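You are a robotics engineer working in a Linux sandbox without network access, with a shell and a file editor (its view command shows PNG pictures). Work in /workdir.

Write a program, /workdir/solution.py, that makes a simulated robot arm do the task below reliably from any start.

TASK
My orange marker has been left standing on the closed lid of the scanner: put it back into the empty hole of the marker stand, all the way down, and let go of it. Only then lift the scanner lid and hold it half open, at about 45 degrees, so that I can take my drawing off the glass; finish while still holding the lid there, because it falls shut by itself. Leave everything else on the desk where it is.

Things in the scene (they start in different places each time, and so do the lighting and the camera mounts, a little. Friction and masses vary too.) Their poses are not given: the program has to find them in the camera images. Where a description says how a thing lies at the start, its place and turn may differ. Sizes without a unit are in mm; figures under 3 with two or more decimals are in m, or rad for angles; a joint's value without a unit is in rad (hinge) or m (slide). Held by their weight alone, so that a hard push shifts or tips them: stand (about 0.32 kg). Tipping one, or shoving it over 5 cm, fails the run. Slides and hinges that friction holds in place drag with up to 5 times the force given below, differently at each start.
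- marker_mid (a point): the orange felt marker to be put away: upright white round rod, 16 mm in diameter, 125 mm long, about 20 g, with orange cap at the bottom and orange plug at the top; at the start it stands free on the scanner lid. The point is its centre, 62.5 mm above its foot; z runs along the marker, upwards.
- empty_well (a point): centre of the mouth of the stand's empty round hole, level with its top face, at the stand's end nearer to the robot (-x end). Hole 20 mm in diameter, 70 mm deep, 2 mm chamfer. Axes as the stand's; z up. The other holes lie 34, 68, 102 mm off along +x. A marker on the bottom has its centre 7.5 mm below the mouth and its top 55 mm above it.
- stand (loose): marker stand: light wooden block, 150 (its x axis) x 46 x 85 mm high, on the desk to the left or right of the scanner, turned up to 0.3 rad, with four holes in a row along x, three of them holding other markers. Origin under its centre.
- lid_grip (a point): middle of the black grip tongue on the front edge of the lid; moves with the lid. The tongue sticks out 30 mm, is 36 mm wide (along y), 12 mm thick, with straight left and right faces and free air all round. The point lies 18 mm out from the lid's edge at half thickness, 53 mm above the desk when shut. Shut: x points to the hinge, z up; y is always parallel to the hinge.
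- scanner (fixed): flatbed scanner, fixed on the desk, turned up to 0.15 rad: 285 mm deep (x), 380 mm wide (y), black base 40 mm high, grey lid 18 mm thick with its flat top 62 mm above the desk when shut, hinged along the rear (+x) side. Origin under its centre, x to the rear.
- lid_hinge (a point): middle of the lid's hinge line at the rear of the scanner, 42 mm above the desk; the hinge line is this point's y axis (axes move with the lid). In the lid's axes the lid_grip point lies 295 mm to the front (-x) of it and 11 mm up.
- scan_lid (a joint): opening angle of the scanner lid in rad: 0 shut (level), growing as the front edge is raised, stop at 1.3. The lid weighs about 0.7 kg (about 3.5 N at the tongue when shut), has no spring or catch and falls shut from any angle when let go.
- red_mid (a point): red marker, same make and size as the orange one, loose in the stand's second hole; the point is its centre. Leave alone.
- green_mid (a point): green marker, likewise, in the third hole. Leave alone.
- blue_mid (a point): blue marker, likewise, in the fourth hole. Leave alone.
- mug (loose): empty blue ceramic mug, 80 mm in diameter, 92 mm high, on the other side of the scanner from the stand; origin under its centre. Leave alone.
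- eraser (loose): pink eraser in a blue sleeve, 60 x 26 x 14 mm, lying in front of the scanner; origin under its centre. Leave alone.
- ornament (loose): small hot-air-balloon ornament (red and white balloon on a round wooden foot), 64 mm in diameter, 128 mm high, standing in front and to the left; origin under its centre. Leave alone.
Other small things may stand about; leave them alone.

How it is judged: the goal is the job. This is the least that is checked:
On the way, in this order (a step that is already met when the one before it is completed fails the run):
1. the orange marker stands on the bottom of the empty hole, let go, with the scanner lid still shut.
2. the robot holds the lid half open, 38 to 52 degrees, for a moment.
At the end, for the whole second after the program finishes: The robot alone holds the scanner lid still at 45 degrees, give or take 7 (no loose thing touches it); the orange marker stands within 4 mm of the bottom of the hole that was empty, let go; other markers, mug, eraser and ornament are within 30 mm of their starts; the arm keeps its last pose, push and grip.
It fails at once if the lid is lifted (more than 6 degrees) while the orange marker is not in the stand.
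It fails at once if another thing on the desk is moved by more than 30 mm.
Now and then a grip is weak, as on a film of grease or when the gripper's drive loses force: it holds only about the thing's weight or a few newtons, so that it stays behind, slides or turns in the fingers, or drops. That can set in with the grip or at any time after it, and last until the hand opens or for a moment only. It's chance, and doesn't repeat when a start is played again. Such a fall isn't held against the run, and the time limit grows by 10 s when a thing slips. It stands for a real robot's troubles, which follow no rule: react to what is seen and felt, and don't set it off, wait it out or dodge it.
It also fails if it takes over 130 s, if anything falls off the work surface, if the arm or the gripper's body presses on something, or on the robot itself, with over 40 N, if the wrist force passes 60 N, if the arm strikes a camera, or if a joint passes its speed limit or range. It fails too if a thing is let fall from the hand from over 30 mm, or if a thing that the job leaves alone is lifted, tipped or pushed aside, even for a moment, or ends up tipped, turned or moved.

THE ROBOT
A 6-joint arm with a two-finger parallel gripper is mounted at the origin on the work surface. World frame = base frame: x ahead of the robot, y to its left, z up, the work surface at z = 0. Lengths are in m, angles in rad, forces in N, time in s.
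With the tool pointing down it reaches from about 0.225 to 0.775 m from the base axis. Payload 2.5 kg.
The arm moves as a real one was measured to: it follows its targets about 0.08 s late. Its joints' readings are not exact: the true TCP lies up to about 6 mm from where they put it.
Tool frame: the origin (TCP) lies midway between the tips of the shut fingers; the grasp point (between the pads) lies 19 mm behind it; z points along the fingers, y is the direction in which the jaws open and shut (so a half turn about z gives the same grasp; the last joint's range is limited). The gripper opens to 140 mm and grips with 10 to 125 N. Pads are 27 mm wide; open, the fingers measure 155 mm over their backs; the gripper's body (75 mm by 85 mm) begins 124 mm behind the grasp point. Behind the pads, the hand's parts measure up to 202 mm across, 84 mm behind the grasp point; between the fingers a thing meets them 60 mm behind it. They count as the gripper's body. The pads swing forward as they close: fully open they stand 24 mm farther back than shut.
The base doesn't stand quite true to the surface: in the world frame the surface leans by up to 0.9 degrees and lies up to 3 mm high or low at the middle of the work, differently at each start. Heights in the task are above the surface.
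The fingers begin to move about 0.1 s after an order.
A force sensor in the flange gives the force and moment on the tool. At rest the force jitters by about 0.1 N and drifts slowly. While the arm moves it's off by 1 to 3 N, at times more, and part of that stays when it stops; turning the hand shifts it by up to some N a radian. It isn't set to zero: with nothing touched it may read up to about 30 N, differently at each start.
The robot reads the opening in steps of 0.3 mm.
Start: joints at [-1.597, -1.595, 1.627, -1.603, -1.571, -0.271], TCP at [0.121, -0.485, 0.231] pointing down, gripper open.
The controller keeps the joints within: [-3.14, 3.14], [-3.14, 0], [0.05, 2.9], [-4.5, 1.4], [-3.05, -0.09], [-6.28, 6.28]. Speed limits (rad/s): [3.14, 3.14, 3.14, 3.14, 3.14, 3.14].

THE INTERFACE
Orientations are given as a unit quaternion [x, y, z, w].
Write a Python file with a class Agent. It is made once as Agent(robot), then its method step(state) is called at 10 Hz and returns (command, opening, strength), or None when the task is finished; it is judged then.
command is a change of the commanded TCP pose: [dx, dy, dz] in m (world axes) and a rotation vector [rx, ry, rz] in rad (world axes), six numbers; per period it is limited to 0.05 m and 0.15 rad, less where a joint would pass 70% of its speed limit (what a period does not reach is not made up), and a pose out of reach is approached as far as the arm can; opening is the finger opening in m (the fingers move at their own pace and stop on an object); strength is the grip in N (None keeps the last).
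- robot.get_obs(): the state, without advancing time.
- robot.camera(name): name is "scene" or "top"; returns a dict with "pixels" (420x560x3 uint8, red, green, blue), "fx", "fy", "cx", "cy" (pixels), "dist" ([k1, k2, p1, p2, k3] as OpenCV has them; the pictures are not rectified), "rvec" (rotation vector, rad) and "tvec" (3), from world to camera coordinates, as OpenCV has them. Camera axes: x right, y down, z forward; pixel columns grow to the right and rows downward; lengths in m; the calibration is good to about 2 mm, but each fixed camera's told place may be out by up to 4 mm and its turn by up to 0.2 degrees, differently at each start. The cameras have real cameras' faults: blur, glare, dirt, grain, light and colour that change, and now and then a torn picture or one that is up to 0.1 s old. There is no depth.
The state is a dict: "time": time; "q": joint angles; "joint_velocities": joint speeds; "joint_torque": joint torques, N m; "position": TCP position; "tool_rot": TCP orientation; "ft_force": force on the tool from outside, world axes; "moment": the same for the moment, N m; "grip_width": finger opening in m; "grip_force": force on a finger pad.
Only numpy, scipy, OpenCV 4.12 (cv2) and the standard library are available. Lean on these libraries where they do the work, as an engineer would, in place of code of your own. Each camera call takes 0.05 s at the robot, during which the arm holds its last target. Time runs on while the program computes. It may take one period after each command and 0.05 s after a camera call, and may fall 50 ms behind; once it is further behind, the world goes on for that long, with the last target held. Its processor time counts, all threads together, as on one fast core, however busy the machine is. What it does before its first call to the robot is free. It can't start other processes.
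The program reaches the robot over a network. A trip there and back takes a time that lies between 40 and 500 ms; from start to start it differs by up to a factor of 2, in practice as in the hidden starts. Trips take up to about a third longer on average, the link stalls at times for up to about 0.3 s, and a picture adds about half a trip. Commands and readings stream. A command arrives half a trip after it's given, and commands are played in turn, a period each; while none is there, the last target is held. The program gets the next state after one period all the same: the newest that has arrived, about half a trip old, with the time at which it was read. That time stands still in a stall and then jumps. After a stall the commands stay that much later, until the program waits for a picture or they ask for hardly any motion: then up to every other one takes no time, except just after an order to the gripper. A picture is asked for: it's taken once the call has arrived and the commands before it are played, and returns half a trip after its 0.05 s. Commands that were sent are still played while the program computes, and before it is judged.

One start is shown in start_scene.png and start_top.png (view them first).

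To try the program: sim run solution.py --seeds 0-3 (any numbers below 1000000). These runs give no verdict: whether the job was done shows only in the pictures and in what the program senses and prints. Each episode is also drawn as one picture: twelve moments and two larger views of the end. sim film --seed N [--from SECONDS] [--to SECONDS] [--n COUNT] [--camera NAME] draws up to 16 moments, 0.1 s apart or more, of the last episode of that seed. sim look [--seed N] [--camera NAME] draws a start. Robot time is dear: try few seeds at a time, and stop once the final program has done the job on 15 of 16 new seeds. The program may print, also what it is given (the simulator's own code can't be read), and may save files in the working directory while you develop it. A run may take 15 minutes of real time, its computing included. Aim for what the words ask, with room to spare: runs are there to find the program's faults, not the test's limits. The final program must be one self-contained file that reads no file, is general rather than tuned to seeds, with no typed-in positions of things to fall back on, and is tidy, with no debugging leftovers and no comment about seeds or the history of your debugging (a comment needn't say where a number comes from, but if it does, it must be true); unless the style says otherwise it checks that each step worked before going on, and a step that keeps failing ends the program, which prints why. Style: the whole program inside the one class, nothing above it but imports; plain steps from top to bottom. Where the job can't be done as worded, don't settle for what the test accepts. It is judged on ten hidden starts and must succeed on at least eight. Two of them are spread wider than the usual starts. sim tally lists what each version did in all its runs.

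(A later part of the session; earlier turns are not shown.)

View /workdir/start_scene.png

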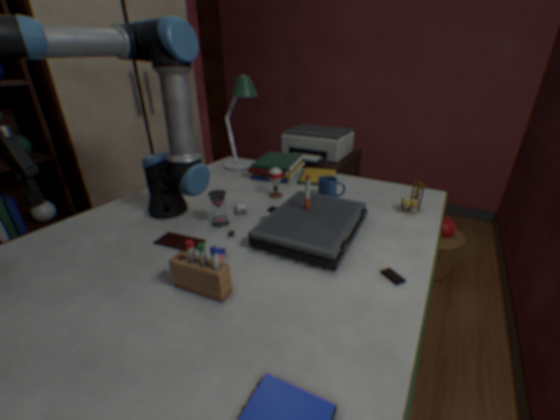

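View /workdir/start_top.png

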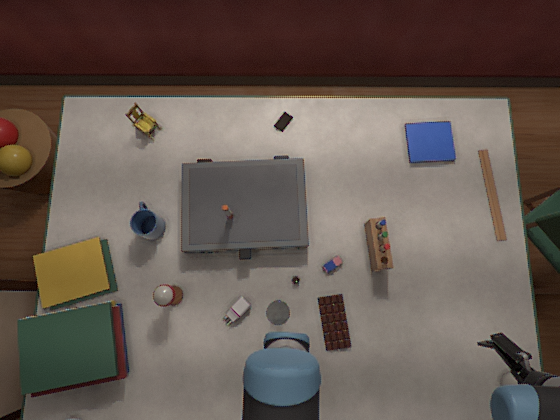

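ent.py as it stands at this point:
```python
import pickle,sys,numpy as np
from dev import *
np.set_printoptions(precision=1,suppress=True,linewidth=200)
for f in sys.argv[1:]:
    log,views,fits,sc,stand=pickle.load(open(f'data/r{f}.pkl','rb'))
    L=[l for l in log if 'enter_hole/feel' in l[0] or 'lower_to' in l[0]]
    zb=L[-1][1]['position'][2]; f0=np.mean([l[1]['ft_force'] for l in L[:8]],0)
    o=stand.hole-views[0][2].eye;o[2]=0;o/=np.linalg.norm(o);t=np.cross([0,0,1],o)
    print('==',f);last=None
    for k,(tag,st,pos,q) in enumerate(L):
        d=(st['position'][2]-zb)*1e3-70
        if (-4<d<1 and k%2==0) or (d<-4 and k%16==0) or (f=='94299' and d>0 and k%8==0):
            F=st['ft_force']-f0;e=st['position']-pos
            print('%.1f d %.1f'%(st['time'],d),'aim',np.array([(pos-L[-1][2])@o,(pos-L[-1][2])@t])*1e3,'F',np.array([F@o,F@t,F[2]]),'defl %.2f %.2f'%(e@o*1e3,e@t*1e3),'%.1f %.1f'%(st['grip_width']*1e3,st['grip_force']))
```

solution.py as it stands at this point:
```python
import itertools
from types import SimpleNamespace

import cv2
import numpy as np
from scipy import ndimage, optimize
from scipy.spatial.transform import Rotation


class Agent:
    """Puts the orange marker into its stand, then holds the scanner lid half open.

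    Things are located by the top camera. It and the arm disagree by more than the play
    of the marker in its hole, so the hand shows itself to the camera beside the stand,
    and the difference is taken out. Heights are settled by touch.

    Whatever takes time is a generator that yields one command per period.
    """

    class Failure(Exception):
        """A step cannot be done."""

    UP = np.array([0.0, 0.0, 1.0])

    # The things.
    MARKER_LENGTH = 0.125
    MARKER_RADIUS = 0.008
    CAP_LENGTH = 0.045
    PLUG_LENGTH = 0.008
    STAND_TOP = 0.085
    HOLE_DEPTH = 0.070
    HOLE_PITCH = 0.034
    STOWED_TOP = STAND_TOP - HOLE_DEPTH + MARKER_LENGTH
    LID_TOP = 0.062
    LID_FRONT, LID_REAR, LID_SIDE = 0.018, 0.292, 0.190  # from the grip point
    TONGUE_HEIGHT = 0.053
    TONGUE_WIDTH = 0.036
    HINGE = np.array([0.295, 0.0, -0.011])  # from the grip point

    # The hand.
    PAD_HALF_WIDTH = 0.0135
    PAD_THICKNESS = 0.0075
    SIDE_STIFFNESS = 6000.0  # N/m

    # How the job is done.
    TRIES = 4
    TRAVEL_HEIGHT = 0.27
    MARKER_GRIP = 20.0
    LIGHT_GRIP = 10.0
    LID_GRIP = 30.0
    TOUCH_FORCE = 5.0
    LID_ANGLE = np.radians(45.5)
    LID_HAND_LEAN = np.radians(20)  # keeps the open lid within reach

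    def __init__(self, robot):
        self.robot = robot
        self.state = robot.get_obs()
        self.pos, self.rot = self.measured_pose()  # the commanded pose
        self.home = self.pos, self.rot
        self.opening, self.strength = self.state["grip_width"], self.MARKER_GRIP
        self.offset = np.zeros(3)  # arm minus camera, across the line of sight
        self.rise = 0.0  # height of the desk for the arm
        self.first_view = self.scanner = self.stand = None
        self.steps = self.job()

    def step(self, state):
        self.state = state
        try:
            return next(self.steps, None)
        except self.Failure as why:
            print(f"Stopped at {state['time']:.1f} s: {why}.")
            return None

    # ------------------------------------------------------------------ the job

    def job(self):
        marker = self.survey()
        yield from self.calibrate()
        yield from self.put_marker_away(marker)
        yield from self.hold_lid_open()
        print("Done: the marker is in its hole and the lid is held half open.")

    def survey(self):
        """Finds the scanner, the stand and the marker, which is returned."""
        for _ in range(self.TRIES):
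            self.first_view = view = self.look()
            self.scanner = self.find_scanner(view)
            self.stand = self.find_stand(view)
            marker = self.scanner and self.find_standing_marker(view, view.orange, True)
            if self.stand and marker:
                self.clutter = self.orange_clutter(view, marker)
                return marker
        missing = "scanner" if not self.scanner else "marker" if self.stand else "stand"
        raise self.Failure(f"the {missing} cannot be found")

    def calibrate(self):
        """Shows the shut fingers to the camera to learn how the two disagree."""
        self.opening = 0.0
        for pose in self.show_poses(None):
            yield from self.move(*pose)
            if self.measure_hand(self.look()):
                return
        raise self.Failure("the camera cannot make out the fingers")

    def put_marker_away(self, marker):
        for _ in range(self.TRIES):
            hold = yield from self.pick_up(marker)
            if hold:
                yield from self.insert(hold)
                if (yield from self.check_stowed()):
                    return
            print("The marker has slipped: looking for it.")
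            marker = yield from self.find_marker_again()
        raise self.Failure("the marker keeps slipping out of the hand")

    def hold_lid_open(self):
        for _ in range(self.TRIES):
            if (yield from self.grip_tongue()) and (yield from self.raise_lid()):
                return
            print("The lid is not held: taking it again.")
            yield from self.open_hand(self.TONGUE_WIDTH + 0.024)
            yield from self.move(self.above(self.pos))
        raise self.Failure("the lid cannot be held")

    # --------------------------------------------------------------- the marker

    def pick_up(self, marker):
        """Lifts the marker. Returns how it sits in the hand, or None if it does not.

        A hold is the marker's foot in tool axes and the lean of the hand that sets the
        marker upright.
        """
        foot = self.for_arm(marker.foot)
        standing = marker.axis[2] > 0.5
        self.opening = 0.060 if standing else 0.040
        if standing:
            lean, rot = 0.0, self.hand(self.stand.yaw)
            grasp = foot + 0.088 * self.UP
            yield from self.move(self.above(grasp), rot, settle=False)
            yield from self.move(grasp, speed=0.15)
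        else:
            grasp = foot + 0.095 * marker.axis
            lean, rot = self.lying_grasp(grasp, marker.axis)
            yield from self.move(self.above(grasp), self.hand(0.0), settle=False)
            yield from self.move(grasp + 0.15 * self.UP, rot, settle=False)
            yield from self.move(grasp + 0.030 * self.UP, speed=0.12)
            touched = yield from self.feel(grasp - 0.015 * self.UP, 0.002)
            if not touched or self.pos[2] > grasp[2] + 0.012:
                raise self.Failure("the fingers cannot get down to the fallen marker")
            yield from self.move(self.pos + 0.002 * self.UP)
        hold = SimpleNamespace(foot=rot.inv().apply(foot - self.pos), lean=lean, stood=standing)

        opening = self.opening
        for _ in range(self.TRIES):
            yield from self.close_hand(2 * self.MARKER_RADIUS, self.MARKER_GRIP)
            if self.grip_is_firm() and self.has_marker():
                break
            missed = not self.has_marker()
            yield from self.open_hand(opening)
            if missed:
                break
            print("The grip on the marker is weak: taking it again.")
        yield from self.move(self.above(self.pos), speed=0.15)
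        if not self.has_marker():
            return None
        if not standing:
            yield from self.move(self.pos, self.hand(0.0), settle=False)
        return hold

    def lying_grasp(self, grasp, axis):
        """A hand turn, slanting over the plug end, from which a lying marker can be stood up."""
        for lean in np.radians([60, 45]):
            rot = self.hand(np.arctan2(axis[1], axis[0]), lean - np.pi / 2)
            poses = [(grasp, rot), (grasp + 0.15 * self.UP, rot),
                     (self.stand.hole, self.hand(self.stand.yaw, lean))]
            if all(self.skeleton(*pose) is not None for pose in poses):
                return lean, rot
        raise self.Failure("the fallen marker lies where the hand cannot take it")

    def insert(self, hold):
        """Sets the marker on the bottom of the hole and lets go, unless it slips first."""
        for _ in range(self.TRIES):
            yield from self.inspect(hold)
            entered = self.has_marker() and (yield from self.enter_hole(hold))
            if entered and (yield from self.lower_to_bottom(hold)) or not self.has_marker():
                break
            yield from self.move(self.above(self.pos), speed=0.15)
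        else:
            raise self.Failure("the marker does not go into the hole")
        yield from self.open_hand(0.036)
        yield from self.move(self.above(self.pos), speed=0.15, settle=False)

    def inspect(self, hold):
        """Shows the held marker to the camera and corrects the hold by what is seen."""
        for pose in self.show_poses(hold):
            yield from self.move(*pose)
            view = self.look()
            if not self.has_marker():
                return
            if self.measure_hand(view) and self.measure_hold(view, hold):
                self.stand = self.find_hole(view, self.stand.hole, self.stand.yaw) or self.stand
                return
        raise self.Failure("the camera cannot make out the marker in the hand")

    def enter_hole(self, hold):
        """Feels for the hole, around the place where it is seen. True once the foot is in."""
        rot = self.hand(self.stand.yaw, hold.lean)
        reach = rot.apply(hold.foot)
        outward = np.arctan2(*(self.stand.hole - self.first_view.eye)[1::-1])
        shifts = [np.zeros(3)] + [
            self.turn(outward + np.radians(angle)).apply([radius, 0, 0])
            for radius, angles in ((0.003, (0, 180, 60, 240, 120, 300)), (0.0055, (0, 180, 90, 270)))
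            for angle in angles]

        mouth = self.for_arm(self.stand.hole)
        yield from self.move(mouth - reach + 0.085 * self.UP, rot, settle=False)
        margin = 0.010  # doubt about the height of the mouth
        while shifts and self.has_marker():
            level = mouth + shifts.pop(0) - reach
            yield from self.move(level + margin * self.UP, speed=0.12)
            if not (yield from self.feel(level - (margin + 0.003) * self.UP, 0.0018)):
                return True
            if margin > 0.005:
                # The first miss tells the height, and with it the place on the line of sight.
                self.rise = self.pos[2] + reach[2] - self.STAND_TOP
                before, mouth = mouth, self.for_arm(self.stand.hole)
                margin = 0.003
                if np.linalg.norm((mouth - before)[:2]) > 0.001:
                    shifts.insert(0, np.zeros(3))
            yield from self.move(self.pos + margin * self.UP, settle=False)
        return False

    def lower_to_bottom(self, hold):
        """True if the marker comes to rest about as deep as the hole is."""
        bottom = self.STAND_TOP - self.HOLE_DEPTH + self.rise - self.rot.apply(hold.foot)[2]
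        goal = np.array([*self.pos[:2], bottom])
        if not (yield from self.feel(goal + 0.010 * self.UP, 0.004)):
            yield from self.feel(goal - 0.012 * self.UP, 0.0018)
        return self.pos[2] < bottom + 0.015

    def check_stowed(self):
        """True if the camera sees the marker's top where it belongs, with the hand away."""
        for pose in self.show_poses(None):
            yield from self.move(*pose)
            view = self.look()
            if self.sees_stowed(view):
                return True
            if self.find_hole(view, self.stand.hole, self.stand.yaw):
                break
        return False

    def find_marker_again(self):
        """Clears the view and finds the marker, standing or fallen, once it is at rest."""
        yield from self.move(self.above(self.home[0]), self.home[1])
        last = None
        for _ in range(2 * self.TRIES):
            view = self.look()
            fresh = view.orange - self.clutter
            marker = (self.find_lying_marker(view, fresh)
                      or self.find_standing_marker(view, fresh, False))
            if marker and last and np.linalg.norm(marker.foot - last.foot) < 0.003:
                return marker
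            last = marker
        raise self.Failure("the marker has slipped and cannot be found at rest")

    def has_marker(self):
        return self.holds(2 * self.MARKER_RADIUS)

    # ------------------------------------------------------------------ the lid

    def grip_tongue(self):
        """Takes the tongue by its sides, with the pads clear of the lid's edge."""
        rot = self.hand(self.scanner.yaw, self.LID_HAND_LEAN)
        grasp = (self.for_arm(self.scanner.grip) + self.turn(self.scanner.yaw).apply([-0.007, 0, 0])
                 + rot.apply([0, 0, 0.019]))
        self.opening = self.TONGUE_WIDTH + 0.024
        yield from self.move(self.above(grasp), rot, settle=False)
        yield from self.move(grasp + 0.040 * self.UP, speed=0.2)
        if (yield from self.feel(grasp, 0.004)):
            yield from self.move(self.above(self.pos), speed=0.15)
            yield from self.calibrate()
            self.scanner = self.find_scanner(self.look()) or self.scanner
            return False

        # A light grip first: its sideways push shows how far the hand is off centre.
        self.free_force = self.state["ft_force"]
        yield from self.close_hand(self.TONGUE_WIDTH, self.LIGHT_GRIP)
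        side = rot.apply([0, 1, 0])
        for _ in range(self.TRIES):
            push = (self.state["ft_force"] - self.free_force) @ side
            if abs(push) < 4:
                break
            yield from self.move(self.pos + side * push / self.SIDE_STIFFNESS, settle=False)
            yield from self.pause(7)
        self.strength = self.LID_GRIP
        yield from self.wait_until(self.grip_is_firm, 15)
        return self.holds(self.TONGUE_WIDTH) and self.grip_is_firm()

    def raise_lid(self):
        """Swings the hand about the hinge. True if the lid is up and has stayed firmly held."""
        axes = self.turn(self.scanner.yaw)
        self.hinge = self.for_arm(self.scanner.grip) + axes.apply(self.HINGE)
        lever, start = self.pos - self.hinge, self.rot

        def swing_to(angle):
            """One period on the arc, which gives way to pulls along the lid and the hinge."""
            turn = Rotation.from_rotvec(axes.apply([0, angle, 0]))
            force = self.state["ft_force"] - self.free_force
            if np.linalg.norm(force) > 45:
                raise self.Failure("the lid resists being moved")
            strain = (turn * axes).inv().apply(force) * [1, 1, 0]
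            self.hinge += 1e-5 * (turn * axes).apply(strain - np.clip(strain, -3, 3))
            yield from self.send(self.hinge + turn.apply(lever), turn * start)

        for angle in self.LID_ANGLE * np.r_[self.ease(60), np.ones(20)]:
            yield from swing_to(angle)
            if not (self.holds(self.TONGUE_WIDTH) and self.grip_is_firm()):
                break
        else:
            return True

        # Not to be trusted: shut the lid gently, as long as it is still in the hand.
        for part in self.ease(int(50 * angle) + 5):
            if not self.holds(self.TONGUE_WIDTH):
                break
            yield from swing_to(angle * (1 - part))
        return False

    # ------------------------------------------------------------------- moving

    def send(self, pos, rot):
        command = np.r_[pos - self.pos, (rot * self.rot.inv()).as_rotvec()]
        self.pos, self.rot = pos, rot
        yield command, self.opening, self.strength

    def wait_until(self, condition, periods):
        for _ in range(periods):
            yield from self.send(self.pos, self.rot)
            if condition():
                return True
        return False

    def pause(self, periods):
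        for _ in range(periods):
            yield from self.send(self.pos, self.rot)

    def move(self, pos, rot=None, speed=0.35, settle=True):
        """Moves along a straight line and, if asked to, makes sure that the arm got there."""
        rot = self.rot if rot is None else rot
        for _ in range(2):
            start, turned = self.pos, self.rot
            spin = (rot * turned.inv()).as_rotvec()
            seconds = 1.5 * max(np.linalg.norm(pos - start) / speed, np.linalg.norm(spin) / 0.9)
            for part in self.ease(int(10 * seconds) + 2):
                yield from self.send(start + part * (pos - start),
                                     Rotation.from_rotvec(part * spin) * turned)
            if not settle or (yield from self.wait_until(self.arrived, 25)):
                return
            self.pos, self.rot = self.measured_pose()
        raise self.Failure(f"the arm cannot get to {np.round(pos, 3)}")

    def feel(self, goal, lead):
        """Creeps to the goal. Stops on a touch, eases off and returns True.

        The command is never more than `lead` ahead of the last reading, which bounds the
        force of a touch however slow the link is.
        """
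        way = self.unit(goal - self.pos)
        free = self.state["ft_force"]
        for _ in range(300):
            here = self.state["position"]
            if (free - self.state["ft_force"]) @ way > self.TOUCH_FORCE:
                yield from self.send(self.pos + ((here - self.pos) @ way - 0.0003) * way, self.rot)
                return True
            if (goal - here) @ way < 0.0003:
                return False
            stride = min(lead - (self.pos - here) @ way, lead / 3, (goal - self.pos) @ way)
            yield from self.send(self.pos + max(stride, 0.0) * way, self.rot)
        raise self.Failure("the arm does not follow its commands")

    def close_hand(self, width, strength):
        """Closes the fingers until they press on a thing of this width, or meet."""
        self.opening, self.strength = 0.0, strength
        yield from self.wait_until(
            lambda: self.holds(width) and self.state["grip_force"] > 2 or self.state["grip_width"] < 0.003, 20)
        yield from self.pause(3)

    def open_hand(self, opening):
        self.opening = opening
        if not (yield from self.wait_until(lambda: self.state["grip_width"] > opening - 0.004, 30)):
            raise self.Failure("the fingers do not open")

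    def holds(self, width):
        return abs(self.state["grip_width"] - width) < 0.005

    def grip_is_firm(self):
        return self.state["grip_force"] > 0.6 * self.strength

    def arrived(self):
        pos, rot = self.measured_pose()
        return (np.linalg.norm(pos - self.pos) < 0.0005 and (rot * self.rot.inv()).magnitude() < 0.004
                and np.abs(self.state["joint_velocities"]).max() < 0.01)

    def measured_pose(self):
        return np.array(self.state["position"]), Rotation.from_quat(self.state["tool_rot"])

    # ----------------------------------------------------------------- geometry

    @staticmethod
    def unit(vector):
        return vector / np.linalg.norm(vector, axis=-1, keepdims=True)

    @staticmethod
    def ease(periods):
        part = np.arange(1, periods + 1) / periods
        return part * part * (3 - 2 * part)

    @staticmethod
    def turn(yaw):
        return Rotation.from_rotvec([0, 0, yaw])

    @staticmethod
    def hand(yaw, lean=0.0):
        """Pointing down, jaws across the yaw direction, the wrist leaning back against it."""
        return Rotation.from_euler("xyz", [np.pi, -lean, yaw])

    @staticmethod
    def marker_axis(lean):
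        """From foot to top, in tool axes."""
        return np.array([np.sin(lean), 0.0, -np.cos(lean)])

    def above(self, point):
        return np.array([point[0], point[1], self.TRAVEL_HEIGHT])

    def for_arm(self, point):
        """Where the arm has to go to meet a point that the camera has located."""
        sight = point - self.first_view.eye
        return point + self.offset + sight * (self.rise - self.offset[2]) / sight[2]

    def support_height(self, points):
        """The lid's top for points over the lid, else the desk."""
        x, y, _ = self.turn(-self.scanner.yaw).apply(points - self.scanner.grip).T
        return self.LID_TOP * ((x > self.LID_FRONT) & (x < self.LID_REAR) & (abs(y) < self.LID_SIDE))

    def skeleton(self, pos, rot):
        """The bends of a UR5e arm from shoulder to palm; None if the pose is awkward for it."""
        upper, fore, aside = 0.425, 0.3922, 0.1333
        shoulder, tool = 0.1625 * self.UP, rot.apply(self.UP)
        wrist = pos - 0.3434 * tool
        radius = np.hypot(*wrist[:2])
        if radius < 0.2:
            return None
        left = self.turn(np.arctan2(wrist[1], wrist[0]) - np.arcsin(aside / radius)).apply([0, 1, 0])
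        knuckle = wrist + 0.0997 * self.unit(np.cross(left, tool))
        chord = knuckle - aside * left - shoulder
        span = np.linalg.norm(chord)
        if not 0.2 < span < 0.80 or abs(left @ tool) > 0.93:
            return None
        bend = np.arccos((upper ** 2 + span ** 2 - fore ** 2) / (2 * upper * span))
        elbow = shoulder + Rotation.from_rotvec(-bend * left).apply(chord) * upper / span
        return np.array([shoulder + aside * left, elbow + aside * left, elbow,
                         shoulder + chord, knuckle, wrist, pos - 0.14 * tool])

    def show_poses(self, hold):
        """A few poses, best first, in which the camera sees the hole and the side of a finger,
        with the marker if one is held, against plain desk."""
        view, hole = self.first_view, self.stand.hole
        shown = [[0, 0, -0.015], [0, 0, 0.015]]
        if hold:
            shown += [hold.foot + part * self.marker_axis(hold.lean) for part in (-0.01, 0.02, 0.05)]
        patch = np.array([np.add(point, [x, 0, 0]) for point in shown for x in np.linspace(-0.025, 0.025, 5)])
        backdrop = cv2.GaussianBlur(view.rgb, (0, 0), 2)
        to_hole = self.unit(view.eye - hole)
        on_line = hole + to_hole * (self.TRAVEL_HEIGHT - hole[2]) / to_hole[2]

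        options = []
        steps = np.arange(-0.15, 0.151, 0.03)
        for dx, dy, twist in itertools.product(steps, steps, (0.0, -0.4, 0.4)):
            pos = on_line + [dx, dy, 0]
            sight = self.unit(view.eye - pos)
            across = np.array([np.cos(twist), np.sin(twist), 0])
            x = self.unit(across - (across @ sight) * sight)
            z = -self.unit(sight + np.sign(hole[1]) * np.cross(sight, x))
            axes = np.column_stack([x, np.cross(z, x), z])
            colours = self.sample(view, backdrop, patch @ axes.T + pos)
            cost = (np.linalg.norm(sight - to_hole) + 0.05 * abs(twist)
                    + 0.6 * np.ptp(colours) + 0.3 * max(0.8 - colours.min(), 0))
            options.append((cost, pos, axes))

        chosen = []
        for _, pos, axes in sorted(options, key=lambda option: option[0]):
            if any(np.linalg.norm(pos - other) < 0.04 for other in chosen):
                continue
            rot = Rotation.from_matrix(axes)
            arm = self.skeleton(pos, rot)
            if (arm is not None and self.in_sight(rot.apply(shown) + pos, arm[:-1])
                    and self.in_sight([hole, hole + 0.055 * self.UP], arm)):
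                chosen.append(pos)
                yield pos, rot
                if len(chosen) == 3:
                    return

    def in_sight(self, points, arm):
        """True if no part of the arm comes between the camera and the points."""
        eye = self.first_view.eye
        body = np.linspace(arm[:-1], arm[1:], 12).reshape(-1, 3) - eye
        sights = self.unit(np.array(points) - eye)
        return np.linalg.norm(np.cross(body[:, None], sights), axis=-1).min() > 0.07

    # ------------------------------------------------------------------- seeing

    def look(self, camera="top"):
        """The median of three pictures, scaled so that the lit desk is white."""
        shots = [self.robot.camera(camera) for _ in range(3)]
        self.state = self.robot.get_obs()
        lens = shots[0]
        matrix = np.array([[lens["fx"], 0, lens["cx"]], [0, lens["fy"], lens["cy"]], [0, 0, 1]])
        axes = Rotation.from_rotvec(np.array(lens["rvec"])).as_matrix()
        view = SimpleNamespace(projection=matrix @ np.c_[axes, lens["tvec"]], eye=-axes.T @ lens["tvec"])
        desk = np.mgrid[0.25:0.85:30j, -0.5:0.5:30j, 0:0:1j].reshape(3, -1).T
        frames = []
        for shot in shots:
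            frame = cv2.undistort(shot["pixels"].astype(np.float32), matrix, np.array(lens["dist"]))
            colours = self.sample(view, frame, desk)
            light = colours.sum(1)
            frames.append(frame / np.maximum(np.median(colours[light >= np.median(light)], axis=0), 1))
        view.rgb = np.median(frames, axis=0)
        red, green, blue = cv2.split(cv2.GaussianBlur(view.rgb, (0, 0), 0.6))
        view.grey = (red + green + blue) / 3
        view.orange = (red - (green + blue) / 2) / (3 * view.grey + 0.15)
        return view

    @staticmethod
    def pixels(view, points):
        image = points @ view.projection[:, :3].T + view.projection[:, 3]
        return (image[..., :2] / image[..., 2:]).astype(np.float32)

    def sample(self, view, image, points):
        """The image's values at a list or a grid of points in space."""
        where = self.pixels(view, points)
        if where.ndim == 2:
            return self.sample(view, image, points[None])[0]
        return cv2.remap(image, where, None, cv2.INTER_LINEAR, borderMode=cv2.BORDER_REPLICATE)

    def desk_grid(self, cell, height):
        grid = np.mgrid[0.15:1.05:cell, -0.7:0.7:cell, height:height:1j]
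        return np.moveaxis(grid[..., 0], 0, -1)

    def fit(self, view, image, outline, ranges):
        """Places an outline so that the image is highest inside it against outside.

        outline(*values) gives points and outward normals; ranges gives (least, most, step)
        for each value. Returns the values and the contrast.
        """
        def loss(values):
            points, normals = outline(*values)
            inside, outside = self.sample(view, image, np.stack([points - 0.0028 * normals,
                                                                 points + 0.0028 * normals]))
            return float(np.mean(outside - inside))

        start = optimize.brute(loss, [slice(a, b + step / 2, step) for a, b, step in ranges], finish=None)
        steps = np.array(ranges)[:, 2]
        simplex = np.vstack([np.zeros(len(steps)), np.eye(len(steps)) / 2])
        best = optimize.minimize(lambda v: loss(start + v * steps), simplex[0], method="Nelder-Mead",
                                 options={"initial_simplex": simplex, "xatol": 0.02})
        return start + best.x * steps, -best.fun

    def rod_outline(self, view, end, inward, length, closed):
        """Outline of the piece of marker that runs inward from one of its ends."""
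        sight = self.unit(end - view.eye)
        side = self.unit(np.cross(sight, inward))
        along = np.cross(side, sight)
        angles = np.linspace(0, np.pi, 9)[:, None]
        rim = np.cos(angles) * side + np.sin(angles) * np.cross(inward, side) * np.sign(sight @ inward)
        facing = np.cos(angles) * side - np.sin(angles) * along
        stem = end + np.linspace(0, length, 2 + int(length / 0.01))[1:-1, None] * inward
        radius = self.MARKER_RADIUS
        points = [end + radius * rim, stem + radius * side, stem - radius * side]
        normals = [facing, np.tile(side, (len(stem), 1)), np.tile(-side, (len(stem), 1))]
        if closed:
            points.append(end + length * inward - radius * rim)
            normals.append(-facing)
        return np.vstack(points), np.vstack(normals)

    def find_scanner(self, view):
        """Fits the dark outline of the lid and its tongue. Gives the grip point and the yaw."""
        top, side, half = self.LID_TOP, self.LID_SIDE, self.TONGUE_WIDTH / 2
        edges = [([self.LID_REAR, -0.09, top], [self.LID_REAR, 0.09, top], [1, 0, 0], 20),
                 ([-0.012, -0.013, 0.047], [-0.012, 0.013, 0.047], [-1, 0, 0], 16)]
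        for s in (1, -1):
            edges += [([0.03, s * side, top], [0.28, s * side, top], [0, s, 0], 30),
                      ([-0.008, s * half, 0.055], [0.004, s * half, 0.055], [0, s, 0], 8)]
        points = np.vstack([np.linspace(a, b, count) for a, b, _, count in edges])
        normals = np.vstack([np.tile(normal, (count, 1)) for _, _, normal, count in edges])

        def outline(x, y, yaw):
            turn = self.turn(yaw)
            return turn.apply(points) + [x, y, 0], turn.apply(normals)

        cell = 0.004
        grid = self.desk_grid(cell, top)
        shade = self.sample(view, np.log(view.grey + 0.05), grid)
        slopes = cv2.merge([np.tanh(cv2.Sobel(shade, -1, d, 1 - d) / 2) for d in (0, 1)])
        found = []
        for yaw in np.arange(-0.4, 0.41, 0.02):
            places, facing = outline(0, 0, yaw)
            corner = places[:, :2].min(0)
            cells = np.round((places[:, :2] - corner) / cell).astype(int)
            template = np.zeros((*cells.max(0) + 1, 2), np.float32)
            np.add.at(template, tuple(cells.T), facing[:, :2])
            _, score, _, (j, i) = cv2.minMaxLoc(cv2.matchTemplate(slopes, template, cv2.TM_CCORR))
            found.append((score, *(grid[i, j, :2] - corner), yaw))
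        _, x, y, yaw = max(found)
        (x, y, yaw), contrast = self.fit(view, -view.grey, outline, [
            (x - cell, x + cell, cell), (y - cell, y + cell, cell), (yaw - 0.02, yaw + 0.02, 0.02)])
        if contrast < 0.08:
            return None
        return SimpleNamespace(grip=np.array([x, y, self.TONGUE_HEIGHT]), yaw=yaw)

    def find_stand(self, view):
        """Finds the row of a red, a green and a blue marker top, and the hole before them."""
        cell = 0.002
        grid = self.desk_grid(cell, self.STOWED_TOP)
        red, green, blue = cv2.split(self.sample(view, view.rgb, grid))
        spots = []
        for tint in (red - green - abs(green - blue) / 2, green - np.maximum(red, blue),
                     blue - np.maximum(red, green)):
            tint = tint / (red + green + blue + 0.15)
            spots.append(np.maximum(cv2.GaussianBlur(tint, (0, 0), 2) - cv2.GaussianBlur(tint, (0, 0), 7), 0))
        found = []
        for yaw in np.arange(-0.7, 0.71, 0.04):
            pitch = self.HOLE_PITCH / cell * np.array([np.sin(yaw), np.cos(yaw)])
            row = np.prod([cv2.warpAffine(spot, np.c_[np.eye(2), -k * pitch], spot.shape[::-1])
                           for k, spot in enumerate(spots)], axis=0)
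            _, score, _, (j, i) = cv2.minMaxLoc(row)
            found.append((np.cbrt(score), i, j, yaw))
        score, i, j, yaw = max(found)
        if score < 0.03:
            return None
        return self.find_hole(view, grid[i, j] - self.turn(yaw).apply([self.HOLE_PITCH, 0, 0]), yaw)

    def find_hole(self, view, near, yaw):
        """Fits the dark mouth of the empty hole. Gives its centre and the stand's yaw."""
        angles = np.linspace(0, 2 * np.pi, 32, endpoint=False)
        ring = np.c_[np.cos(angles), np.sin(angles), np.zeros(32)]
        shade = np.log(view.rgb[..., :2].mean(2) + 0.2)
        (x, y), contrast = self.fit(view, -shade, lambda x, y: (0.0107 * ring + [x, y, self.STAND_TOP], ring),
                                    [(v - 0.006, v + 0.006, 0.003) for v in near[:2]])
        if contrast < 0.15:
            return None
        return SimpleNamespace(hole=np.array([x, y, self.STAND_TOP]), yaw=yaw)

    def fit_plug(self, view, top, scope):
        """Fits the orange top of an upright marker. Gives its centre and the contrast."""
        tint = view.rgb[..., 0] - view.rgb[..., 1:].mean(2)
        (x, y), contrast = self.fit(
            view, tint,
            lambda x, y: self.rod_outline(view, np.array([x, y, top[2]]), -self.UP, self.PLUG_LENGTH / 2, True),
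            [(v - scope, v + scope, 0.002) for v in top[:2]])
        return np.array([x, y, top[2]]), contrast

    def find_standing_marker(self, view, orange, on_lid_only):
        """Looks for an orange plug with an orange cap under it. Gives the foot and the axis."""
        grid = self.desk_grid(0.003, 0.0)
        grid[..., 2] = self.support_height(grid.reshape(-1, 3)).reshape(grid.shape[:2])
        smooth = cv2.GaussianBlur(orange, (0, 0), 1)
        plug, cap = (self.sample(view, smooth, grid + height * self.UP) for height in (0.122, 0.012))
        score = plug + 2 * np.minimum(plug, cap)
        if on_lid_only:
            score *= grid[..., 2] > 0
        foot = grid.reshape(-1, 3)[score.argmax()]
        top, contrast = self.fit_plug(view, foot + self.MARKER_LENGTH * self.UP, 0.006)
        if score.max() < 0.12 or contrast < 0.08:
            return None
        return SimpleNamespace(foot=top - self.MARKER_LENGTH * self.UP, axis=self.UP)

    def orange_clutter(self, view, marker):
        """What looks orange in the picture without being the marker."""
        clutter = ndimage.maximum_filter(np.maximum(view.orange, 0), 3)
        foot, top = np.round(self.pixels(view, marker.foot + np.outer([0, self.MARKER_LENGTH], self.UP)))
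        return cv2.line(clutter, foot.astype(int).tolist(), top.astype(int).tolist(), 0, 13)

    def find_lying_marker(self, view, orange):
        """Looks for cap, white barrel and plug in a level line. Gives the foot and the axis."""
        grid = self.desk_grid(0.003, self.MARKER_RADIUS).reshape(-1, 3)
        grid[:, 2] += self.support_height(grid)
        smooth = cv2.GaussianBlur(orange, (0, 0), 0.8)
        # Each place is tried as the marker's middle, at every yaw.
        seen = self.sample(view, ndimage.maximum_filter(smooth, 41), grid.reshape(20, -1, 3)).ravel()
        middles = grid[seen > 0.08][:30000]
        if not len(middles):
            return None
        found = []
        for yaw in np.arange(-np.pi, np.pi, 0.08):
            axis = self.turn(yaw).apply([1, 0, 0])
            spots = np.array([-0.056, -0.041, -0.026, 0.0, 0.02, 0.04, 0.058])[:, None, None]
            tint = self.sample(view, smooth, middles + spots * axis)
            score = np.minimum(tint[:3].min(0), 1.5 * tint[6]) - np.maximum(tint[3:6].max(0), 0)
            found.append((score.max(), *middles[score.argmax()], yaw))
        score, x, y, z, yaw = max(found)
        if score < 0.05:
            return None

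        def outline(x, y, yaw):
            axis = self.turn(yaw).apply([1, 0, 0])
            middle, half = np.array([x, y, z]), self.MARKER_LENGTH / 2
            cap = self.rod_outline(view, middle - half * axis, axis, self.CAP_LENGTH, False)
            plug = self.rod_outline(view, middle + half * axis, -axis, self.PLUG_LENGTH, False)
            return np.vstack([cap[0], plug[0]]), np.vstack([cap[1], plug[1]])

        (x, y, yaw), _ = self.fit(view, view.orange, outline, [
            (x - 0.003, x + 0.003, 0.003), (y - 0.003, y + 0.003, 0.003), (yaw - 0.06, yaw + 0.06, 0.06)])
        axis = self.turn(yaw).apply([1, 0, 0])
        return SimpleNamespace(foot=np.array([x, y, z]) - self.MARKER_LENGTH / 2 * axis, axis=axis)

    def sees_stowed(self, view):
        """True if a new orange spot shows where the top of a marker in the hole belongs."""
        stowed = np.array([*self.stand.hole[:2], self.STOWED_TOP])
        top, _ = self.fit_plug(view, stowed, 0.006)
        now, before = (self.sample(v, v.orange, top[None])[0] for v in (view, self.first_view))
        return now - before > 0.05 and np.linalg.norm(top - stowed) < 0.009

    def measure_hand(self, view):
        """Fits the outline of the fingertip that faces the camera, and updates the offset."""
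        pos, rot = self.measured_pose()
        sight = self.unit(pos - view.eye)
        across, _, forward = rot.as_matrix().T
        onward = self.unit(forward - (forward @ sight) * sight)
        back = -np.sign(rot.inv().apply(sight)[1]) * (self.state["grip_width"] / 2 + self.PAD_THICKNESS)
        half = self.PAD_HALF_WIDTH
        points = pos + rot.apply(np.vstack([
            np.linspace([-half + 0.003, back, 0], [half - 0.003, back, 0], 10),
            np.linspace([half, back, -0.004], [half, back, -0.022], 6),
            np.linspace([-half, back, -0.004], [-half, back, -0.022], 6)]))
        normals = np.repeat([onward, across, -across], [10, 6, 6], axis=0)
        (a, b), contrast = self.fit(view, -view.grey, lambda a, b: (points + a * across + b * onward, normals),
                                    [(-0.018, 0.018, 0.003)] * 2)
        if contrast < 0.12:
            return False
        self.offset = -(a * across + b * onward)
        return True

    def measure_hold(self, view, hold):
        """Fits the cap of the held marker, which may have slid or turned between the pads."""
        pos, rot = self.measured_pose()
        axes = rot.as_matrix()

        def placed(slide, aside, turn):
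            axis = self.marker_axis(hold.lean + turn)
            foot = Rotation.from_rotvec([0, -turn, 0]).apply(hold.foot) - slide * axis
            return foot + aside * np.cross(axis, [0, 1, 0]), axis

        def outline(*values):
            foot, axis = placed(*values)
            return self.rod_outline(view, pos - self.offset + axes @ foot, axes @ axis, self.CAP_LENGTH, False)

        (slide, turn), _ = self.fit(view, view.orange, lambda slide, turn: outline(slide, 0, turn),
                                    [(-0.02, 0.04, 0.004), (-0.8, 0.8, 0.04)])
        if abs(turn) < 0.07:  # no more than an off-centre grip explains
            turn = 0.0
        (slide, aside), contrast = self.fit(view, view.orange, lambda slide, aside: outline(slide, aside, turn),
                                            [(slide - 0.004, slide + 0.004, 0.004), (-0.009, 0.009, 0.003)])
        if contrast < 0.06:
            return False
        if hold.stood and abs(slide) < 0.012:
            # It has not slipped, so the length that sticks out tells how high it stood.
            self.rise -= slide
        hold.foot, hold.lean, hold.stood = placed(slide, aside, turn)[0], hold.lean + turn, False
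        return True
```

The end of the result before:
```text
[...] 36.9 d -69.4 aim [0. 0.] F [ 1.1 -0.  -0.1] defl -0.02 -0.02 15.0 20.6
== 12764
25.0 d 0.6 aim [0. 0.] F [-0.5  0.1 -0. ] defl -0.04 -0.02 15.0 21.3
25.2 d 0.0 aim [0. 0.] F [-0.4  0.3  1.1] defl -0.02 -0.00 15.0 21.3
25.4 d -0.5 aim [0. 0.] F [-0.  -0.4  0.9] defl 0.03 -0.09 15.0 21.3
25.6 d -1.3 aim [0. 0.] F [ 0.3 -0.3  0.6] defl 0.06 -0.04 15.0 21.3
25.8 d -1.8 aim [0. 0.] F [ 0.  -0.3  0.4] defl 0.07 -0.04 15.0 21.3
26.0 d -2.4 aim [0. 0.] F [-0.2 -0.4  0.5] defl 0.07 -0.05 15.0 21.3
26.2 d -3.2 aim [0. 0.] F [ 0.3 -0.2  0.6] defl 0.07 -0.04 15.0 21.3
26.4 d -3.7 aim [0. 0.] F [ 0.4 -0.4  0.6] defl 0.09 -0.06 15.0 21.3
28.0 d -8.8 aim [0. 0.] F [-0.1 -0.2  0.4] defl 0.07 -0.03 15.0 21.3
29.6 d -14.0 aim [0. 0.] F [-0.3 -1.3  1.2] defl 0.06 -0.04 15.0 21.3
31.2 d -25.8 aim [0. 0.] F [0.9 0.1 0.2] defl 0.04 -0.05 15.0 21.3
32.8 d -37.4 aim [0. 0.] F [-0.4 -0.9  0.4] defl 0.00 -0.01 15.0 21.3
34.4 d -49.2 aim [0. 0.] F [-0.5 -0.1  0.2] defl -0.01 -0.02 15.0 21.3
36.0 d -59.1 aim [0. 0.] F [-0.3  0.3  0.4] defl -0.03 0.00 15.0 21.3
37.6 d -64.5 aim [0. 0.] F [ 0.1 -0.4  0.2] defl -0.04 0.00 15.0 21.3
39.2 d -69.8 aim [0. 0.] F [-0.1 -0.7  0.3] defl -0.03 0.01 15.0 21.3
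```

```bash
cd /workdir; python3 - <<'E'
s=open('solution.py').read()
a='''        free = self.state["ft_force"]
        for _ in range(300):'''
s=s.replace('''            if (goal - here) @ way < 0.0003:
''','''            if (goal - here) @ way < 0.0006:
''')
open('solution.py','w').write(s)
E
cat > x_map.py <<'E'
class Agent(Dev):
    feel=Base.feel
    def job(s):
        m=s.survey()
        yield from s.calibrate()
        hold=yield from s.pick_up(m)
        yield from s.inspect(hold)
        first=s.for_arm(s.stand.hole)-s.hand(s.stand.yaw).apply(hold.foot); r0=s.rise
        yield from s.enter_hole(hold)
        c=s.pos.copy(); top=first[2]+s.rise-r0
        o=s.stand.hole-s.first_view.eye;o[2]=0;o=s.unit(o);t=np.cross(s.UP,o)
        for ax in (o,t):
            E=[]
            for d in (ax,-ax):
                lo,hi=0,.008
                for k in range(4):
                    r=(lo+hi)/2
                    yield from s.move(np.r_[s.pos[:2],top+.004],settle=False)
                    yield from s.move(np.r_[(c+r*d)[:2],top+.002])
                    if (yield from s.feel(np.r_[s.pos[:2],top-.004],.0018)): hi=r; s.say('  miss %.1f h %.1f'%(r*1e3,(s.pos[2]-top)*1e3))
                    else: lo=r
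                E.append((lo+hi)/2)
            s.say('edges',np.array(E)*1e3); c=c+ax*(E[0]-E[1])/2
        now=s.for_arm(s.stand.hole)-s.hand(s.stand.yaw).apply(hold.foot)
        s.say('true minus first aim (out,tan)',np.array([(c-first)@o,(c-first)@t])*1e3,'minus re-aim',np.array([(c-now)@o,(c-now)@t])*1e3,'o',o)
        yield from s.move(s.above(s.pos),speed=.1); yield from s.inspect(hold)
E
python3 mkdev.py x_map.py; sim run dev.py --seeds 2-4 > run.log;  sim run dev.py --seeds 6 >> run.log;sim run dev.py --seeds 11 >> run.log; grep -v -e scanner -e plug run.log
```

```text
seed 2: ran (72.83 s, 0.97 s of it while the program computed)
  peaks (forces smoothed over 0.04 s; joint_speed as a share of its limit): {'wrist_N': 14.96, 'joint_speed': 0.44}
  printed:
      1.3 find_hole [ 0.4325 -0.295 ] 0.69
      6.4 measure_hand [2.6234 2.6036] 0.64
     10.5 close 0.015 20.7
     15.7 measure_hand [3.1291 2.7208] 0.63
     15.7 measure_hold [  1.1519 -27.229 ] 0.20
     15.7 measure_hold [1.457  1.9588] 0.20
     15.7 find_hole [ 0.4325 -0.295 ] 0.65
     28.8   miss 4.0 h 0.1
     33.9   miss 3.0 h -0.3
     36.1   miss 2.5 h -0.3
     38.2   miss 4.0 h 0.1
     43.3   miss 3.0 h -0.3
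     46.2 edges [2.25 2.75]
     48.3   miss 4.0 h 0.1
     53.4   miss 3.0 h -0.2
     55.6   miss 2.5 h -0.3
     57.7   miss 4.0 h 0.1
     62.8   miss 3.0 h -0.3
     65.7 edges [2.25 2.75]
     65.7 true minus first aim (out,tan) [ 3.3487 -0.25  ] minus re-aim [ 2.75 -0.25] o [ 0.4444 -0.8958  0.    ]
     71.2 measure_hand [3.1006 2.6247] 0.63
     71.2 measure_hold [-0.0787 -1.5225] 0.19
     71.2 measure_hold [-0.3543  0.0167] 0.19
     71.2 find_hole [ 0.4328 -0.295 ] 0.64
    file 79082
seed 3: ran (61.91 s, 0.92 s of it while the program computed)
  peaks (forces smoothed over 0.04 s; joint_speed as a share of its limit): {'wrist_N': 16.45, 'joint_speed': 0.42}
  printed:
      1.1 find_hole [ 0.4441 -0.2892] 0.69
      5.2 measure_hand [-1.5655  0.2357] 0.61
      9.5 close 0.015 21.3
     14.9 measure_hand [-0.7905  0.2518] 0.58
     14.9 measure_hold [ -0.3302 -54.8594] 0.18
     14.9 measure_hold [-0.5304  4.1098] 0.19
     14.9 find_hole [ 0.4441 -0.2892] 0.68
     28.1   miss 6.0 h 0.2
     29.9   miss 5.0 h -0.1
     33.9   miss 4.0 h 0.2
     35.6   miss 2.0 h 0.2
     37.3   miss 1.0 h 0.2
     39.1   miss 0.5 h -0.1
     39.1 edges [4.75 0.25]
     40.8   miss 4.0 h 0.2
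     47.3   miss 3.5 h -0.2
     49.0   miss 4.0 h 0.2
     50.8   miss 2.0 h -0.2
     55.4 edges [3.25 1.75]
     55.4 true minus first aim (out,tan) [3.3282 0.75  ] minus re-aim [2.25 0.75] o [ 0.4937 -0.8696  0.    ]
     60.3 measure_hand [-1.223   0.1945] 0.65
     60.3 measure_hold [-0.9814 -5.704 ] 0.19
     60.3 measure_hold [-0.9838  0.5039] 0.19
     60.3 find_hole [ 0.4441 -0.2892] 0.73
    file 44288
seed 4: ran (69.12 s, 0.93 s of it while the program computed)
  peaks (forces smoothed over 0.04 s; joint_speed as a share of its limit): {'wrist_N': 15.82, 'joint_speed': 0.35}
  printed:
      1.2 find_hole [ 0.435  -0.4135] 0.65
      6.3 measure_hand [-6.3765  2.6687] 0.70
     11.0 close 0.015 21.3
     16.6 measure_hand [-4.5399  2.9429] 0.62
     16.6 measure_hold [-5.9963  5.0422] 0.11
     16.6 measure_hold [-6.0259 -0.2572] 0.11
     16.6 find_hole [ 0.4339 -0.4139] 0.57
     33.5   miss 6.0 h 0.1
     35.4   miss 5.0 h -0.2
     39.9   miss 4.0 h 0.1
     41.8   miss 2.0 h -0.1
     43.7   miss 1.0 h -0.2
     45.6   miss 0.5 h -0.2
     45.6 edges [4.75 0.25]
     47.5   miss 4.0 h -0.2
     51.9   miss 3.0 h -0.3
     56.3   miss 4.0 h 0.0
     60.7   miss 3.0 h -0.1
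     62.6   miss 2.5 h -0.2
     62.6 edges [2.75 2.25]
     62.6 true minus first aim (out,tan) [2.82   2.8481] minus re-aim [3.75   2.8481] o [ 0.3396 -0.9406  0.    ]
     67.5 measure_hand [-5.075   3.0037] 0.66
     67.5 measure_hold [ 1.1193 -3.2014] 0.21
     67.5 measure_hold [1.0819 0.1971] 0.21
     67.5 find_hole [ 0.4335 -0.414 ] 0.58
    file 53869
seed 2 drawn, picture: /workdir/pics/film_34_2.png
seed 3 drawn, picture: /workdir/pics/film_34_3.png
seed 4 drawn, picture: /workdir/pics/film_34_4.png
3 run
seed 6: ran (65.94 s, 0.95 s of it while the program computed)
  peaks (forces smoothed over 0.04 s; joint_speed as a share of its limit): {'wrist_N': 15.69, 'joint_speed': 0.55}
  printed:
      1.0 find_hole [0.462  0.3615] 0.66
      7.1 measure_hand [-5.9667  0.4536] 0.79
     11.1 close 0.015 20.6
     15.8 measure_hand [-6.   1.5] 0.65
     15.8 measure_hold [-6.6922  0.2266] 0.20
     15.8 measure_hold [-6.5966 -0.006 ] 0.20
     15.8 find_hole [0.4617 0.3614] 0.58
     26.7   miss 4.0 h 0.2
     31.1   miss 3.0 h -0.2
     35.6   miss 4.0 h 0.0
     37.5   miss 2.0 h -0.1
     42.5 edges [2.75 1.75]
     44.4   miss 4.0 h 0.1
     46.2   miss 2.0 h -0.0
     50.4   miss 1.5 h -0.1
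     52.3   miss 4.0 h -0.5
     59.5 edges [1.25 3.75]
     59.5 true minus first aim (out,tan) [ 3.0661 -1.25  ] minus re-aim [ 3.5  -1.25] o [0.3489 0.9372 0.    ]
     64.3 measure_hand [-5.8272  1.5543] 0.67
     64.3 measure_hold [-0.9556  3.2804] 0.20
     64.3 measure_hold [-0.5376  0.0527] 0.20
     64.3 find_hole [0.4615 0.3615] 0.58
    file 28623
seed 6 drawn, picture: /workdir/pics/film_35_6.png
1 run
seed 11: ran (77.19 s, 0.82 s of it while the program computed)
  peaks (forces smoothed over 0.04 s; joint_speed as a share of its limit): {'wrist_N': 16.79, 'joint_speed': 0.61}
  printed:
      1.5 find_hole [0.4123 0.3265] 0.40
      8.1 measure_hand [-7.1892 -0.0994] 0.41
     12.8 close 0.015 20.9
     19.0 measure_hand [-6.7452  0.5699] 0.33
     19.0 measure_hold [  0.6811 -49.7888] 0.09
     19.0 measure_hold [1.4404 4.1981] 0.09
     19.0 find_hole [0.4123 0.3265] 0.46
     32.1   miss 4.0 h 0.0
     34.2   miss 2.0 h -0.1
     42.1   miss 4.0 h -0.2
     44.3   miss 2.0 h -0.3
     50.1 edges [1.75 1.75]
     52.3   miss 4.0 h -0.1
     54.5   miss 2.0 h -0.2
     56.7   miss 1.0 h -0.4
     64.7   miss 6.0 h -0.0
     67.1   miss 5.0 h -0.3
     69.5   miss 4.5 h -0.4
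     69.5 edges [0.75 4.25]
     69.5 true minus first aim (out,tan) [ 3.6053 -1.75  ] minus re-aim [ 3.   -1.75] o [0.3984 0.9172 0.    ]
     75.5 measure_hand [-7.2836  0.2357] 0.30
     75.5 measure_hold [-1.0684  0.8984] 0.11
     75.5 measure_hold [-0.8576 -0.0265] 0.11
     75.5 find_hole [0.4118 0.3265] 0.47
    file 15411
seed 11 drawn, picture: /workdir/pics/film_36_11.png
1 run
```

```bash
cd /workdir; cat > ca.py <<'E'
import pickle,sys,numpy as np
from dev import *
np.set_printoptions(precision=2,suppress=True,linewidth=200)
a=Base.__new__(Base)
for f in '79082 44288 53869 28623 15411 88514 65660'.split():
    log,views,fits,sc,stand=pickle.load(open(f'data/r{f}.pkl','rb'))
    t,st,v=views[2];a.state=st;rgb=v.rgb.astype(np.float32);out=[];H=[]
    o=stand.hole-v.eye;o[2]=0;o=a.unit(o)
    for c in range(3):
        v.grey=cv2.GaussianBlur(rgb[...,c],(0,0),.6); a.measure_hand(v); out.append(a.offset@o*1e3)
        v.rgb=np.repeat(rgb[...,c:c+1],3,2); h=a.find_hole(v,stand.hole,0); H.append((h.hole-stand.hole)@o*1e3 if h else np.nan)
    print(f,'offset out per channel',np.array(out),'hole',np.array(H),'show-hole',(st['position']-stand.hole)*1e3, v.eye)
E
python3 ca.py
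cat > x_tilt.py <<'E'
class Agent(Dev):
    fit=Base.fit
    def job(s):
        m=s.survey(); s.opening=0
        for pos in ([.33,-.40,.27],[.33,-.47,.10],[.33,-.30,.10]):
          pos=np.array(pos)
          for ang in (.4,.6,.785,1.0):
            sight=s.unit(s.first_view.eye-pos)
            across=np.array([1,0,0]);x=s.unit(across-(across@sight)*sight)
            z=-s.unit(np.cos(ang)*sight-np.sin(ang)*np.cross(sight,x));rot=Rotation.from_matrix(np.column_stack([x,np.cross(z,x),z]))
            yield from s.move(pos,rot); v=s.look(); ok=s.measure_hand(v); s.say(pos,ang,ok,s.offset*1e3)
E
python3 mkdev.py x_tilt.py; sim run dev.py --seeds 6
```

```text
79082 offset out per channel [0.65 0.97 1.28] hole [-0.01 -0.09  0.  ] show-hole [-114.73   19.41  185.  ] [0.28 0.01 1.24]
44288 offset out per channel [0.68 0.67 0.62] hole [0.   0.01 0.  ] show-hole [-146.75   17.07  185.  ] [0.28 0.   1.23]
53869 offset out per channel [3.83 4.25 4.8 ] hole [-0.13  0.23 -0.31] show-hole [-142.4   156.08  185.  ] [ 0.29 -0.    1.25]
28623 offset out per channel [5.25 4.84 4.63] hole [-0.02 -0.29  0.1 ] show-hole [-111.77    0.21  184.96] [ 0.32 -0.01  1.23]
15411 offset out per channel [5.18 5.07 5.35] hole [-0.07  0.25  0.17] show-hole [-141.81    8.82  184.97] [0.27 0.01 1.24]
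88514 offset out per channel [9.31 9.21 9.19] hole [0.1 0.  0. ] show-hole [-84.27 -23.24 184.97] [0.29 0.01 1.24]
65660 offset out per channel [2.23 2.67 2.55] hole [-0.04 -0.01 -0.  ] show-hole [-103.64   -7.29  184.95] [0.28 0.   1.23]
seed 6: ran (32.27 s, 1.12 s of it while the program computed)
  peaks (forces smoothed over 0.04 s; joint_speed as a share of its limit): {'wrist_N': 2.26, 'joint_speed': 0.47}
  printed:
      5.5 [ 0.33 -0.4   0.27] 0.4 True [ 2.1317 -1.4291  0.5938]
      7.7 [ 0.33 -0.4   0.27] 0.6 True [ 2.0127 -0.9964  0.4175]
      9.8 [ 0.33 -0.4   0.27] 0.785 True [ 1.9959 -0.7377  0.3125]
     12.0 [ 0.33 -0.4   0.27] 1.0 True [ 1.919  -0.4505  0.1955]
     14.9 [ 0.33 -0.47  0.1 ] 0.4 True [ 2.0926 -1.0809  0.4512]
     17.1 [ 0.33 -0.47  0.1 ] 0.6 True [ 2.039  -0.6122  0.2603]
     19.4 [ 0.33 -0.47  0.1 ] 0.785 True [ 1.9596 -0.5965  0.2536]
     21.6 [ 0.33 -0.47  0.1 ] 1.0 True [ 1.9157 -0.035   0.025 ]
     24.1 [ 0.33 -0.3   0.1 ] 0.4 True [ 3.9039 -1.2451  0.3413]
     26.3 [ 0.33 -0.3   0.1 ] 0.6 True [ 3.6959 -1.5573  0.4202]
     28.6 [ 0.33 -0.3   0.1 ] 0.785 True [ 3.7647 -0.4542  0.1378]
     30.8 [ 0.33 -0.3   0.1 ] 1.0 True [ 1.6176 -0.5495  0.1502]
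    file 28623
seed 6 drawn, picture: /workdir/pics/film_37_6.png
1 run
```

```bash
cd /workdir; cat > x_tilt.py <<'E'
class Agent(Dev):
    fit=Base.fit
    def job(s):
        m=s.survey(); s.opening=0; sg=-np.sign(s.stand.hole[1])
        for pos in ([.25,.42,.25],[.35,.42,.25],[.45,.42,.25],[.55,.40,.25],[.55,.30,.25],[.45,.30,.25],[.35,.30,.25],[.25,.30,.25],[.35,.42,.25],[.35,.15,.25],[.35,.30,.25]):
            pos=np.array(pos)*[1,sg,1]; ang=.785
            sight=s.unit(s.first_view.eye-pos)
            across=np.array([1,0,0]);x=s.unit(across-(across@sight)*sight)
            z=-s.unit(np.cos(ang)*sight+sg*np.sin(ang)*np.cross(sight,x));rot=Rotation.from_matrix(np.column_stack([x,np.cross(z,x),z]))
            if s.skeleton(pos,rot) is None: continue
            yield from s.move(pos,rot); v=s.look(); ok=s.measure_hand(v); s.say(pos,ok,s.offset*1e3)
E
python3 mkdev.py x_tilt.py; sim run dev.py --seeds 6;sim run dev.py --seeds 8
```

```text
seed 6: ran (29.76 s, 0.56 s of it while the program computed)
  peaks (forces smoothed over 0.04 s; joint_speed as a share of its limit): {'wrist_N': 1.44, 'joint_speed': 0.21}
  printed:
      5.5 [ 0.25 -0.42  0.25] True [ 1.8541 -0.8775  0.2278]
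      7.6 [ 0.35 -0.42  0.25] True [ 2.1733 -0.6505  0.3301]
      9.8 [ 0.45 -0.42  0.25] True [ 2.2898 -0.5109  0.5079]
     11.9 [ 0.55 -0.4   0.25] True [ 2.0821 -0.9497  0.857 ]
     14.1 [ 0.55 -0.3   0.25] True [ 2.9773 -1.2318  1.0501]
     16.3 [ 0.45 -0.3   0.25] True [ 1.867  -0.9474  0.5202]
     18.5 [ 0.35 -0.3   0.25] True [ 2.5629 -0.6822  0.2705]
     20.6 [ 0.25 -0.3   0.25] True [ 2.4084 -0.6775  0.02  ]
     23.0 [ 0.35 -0.42  0.25] True [ 2.2097 -0.4382  0.2425]
     25.9 [ 0.35 -0.15  0.25] True [ 3.1691 -0.7014  0.1855]
     28.3 [ 0.35 -0.3   0.25] True [ 2.5095 -0.8155  0.3086]
    file 28623
seed 6 drawn, picture: /workdir/pics/film_38_6.png
1 run
seed 8: ran (28.72 s, 0.53 s of it while the program computed)
  peaks (forces smoothed over 0.04 s; joint_speed as a share of its limit): {'wrist_N': 1.41, 'joint_speed': 0.21}
  printed:
      5.4 [ 0.25 -0.42  0.25] True [ 1.3757 -1.229   0.465 ]
      7.5 [ 0.35 -0.42  0.25] True [ 1.7469 -0.8794  0.4635]
      9.6 [ 0.45 -0.42  0.25] True [ 2.1186 -0.4756  0.5134]
     11.6 [ 0.55 -0.4   0.25] True [ 2.4152 -0.0619  0.6152]
     13.8 [ 0.55 -0.3   0.25] True [2.3451 0.0925 0.5415]
     15.8 [ 0.45 -0.3   0.25] True [ 2.2417 -0.4168  0.4536]
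     17.9 [ 0.35 -0.3   0.25] True [ 1.6883 -0.8865  0.356 ]
     20.0 [ 0.25 -0.3   0.25] True [ 1.4644 -1.0393  0.2475]
     22.2 [ 0.35 -0.42  0.25] True [ 1.8142 -0.9349  0.491 ]
     25.0 [ 0.35 -0.15  0.25] True [ 1.9643 -0.3141  0.1326]
     27.3 [ 0.35 -0.3   0.25] True [ 1.7549 -0.9631  0.3835]
    file 10092
seed 8 drawn, picture: /workdir/pics/film_39_8.png
1 run
```

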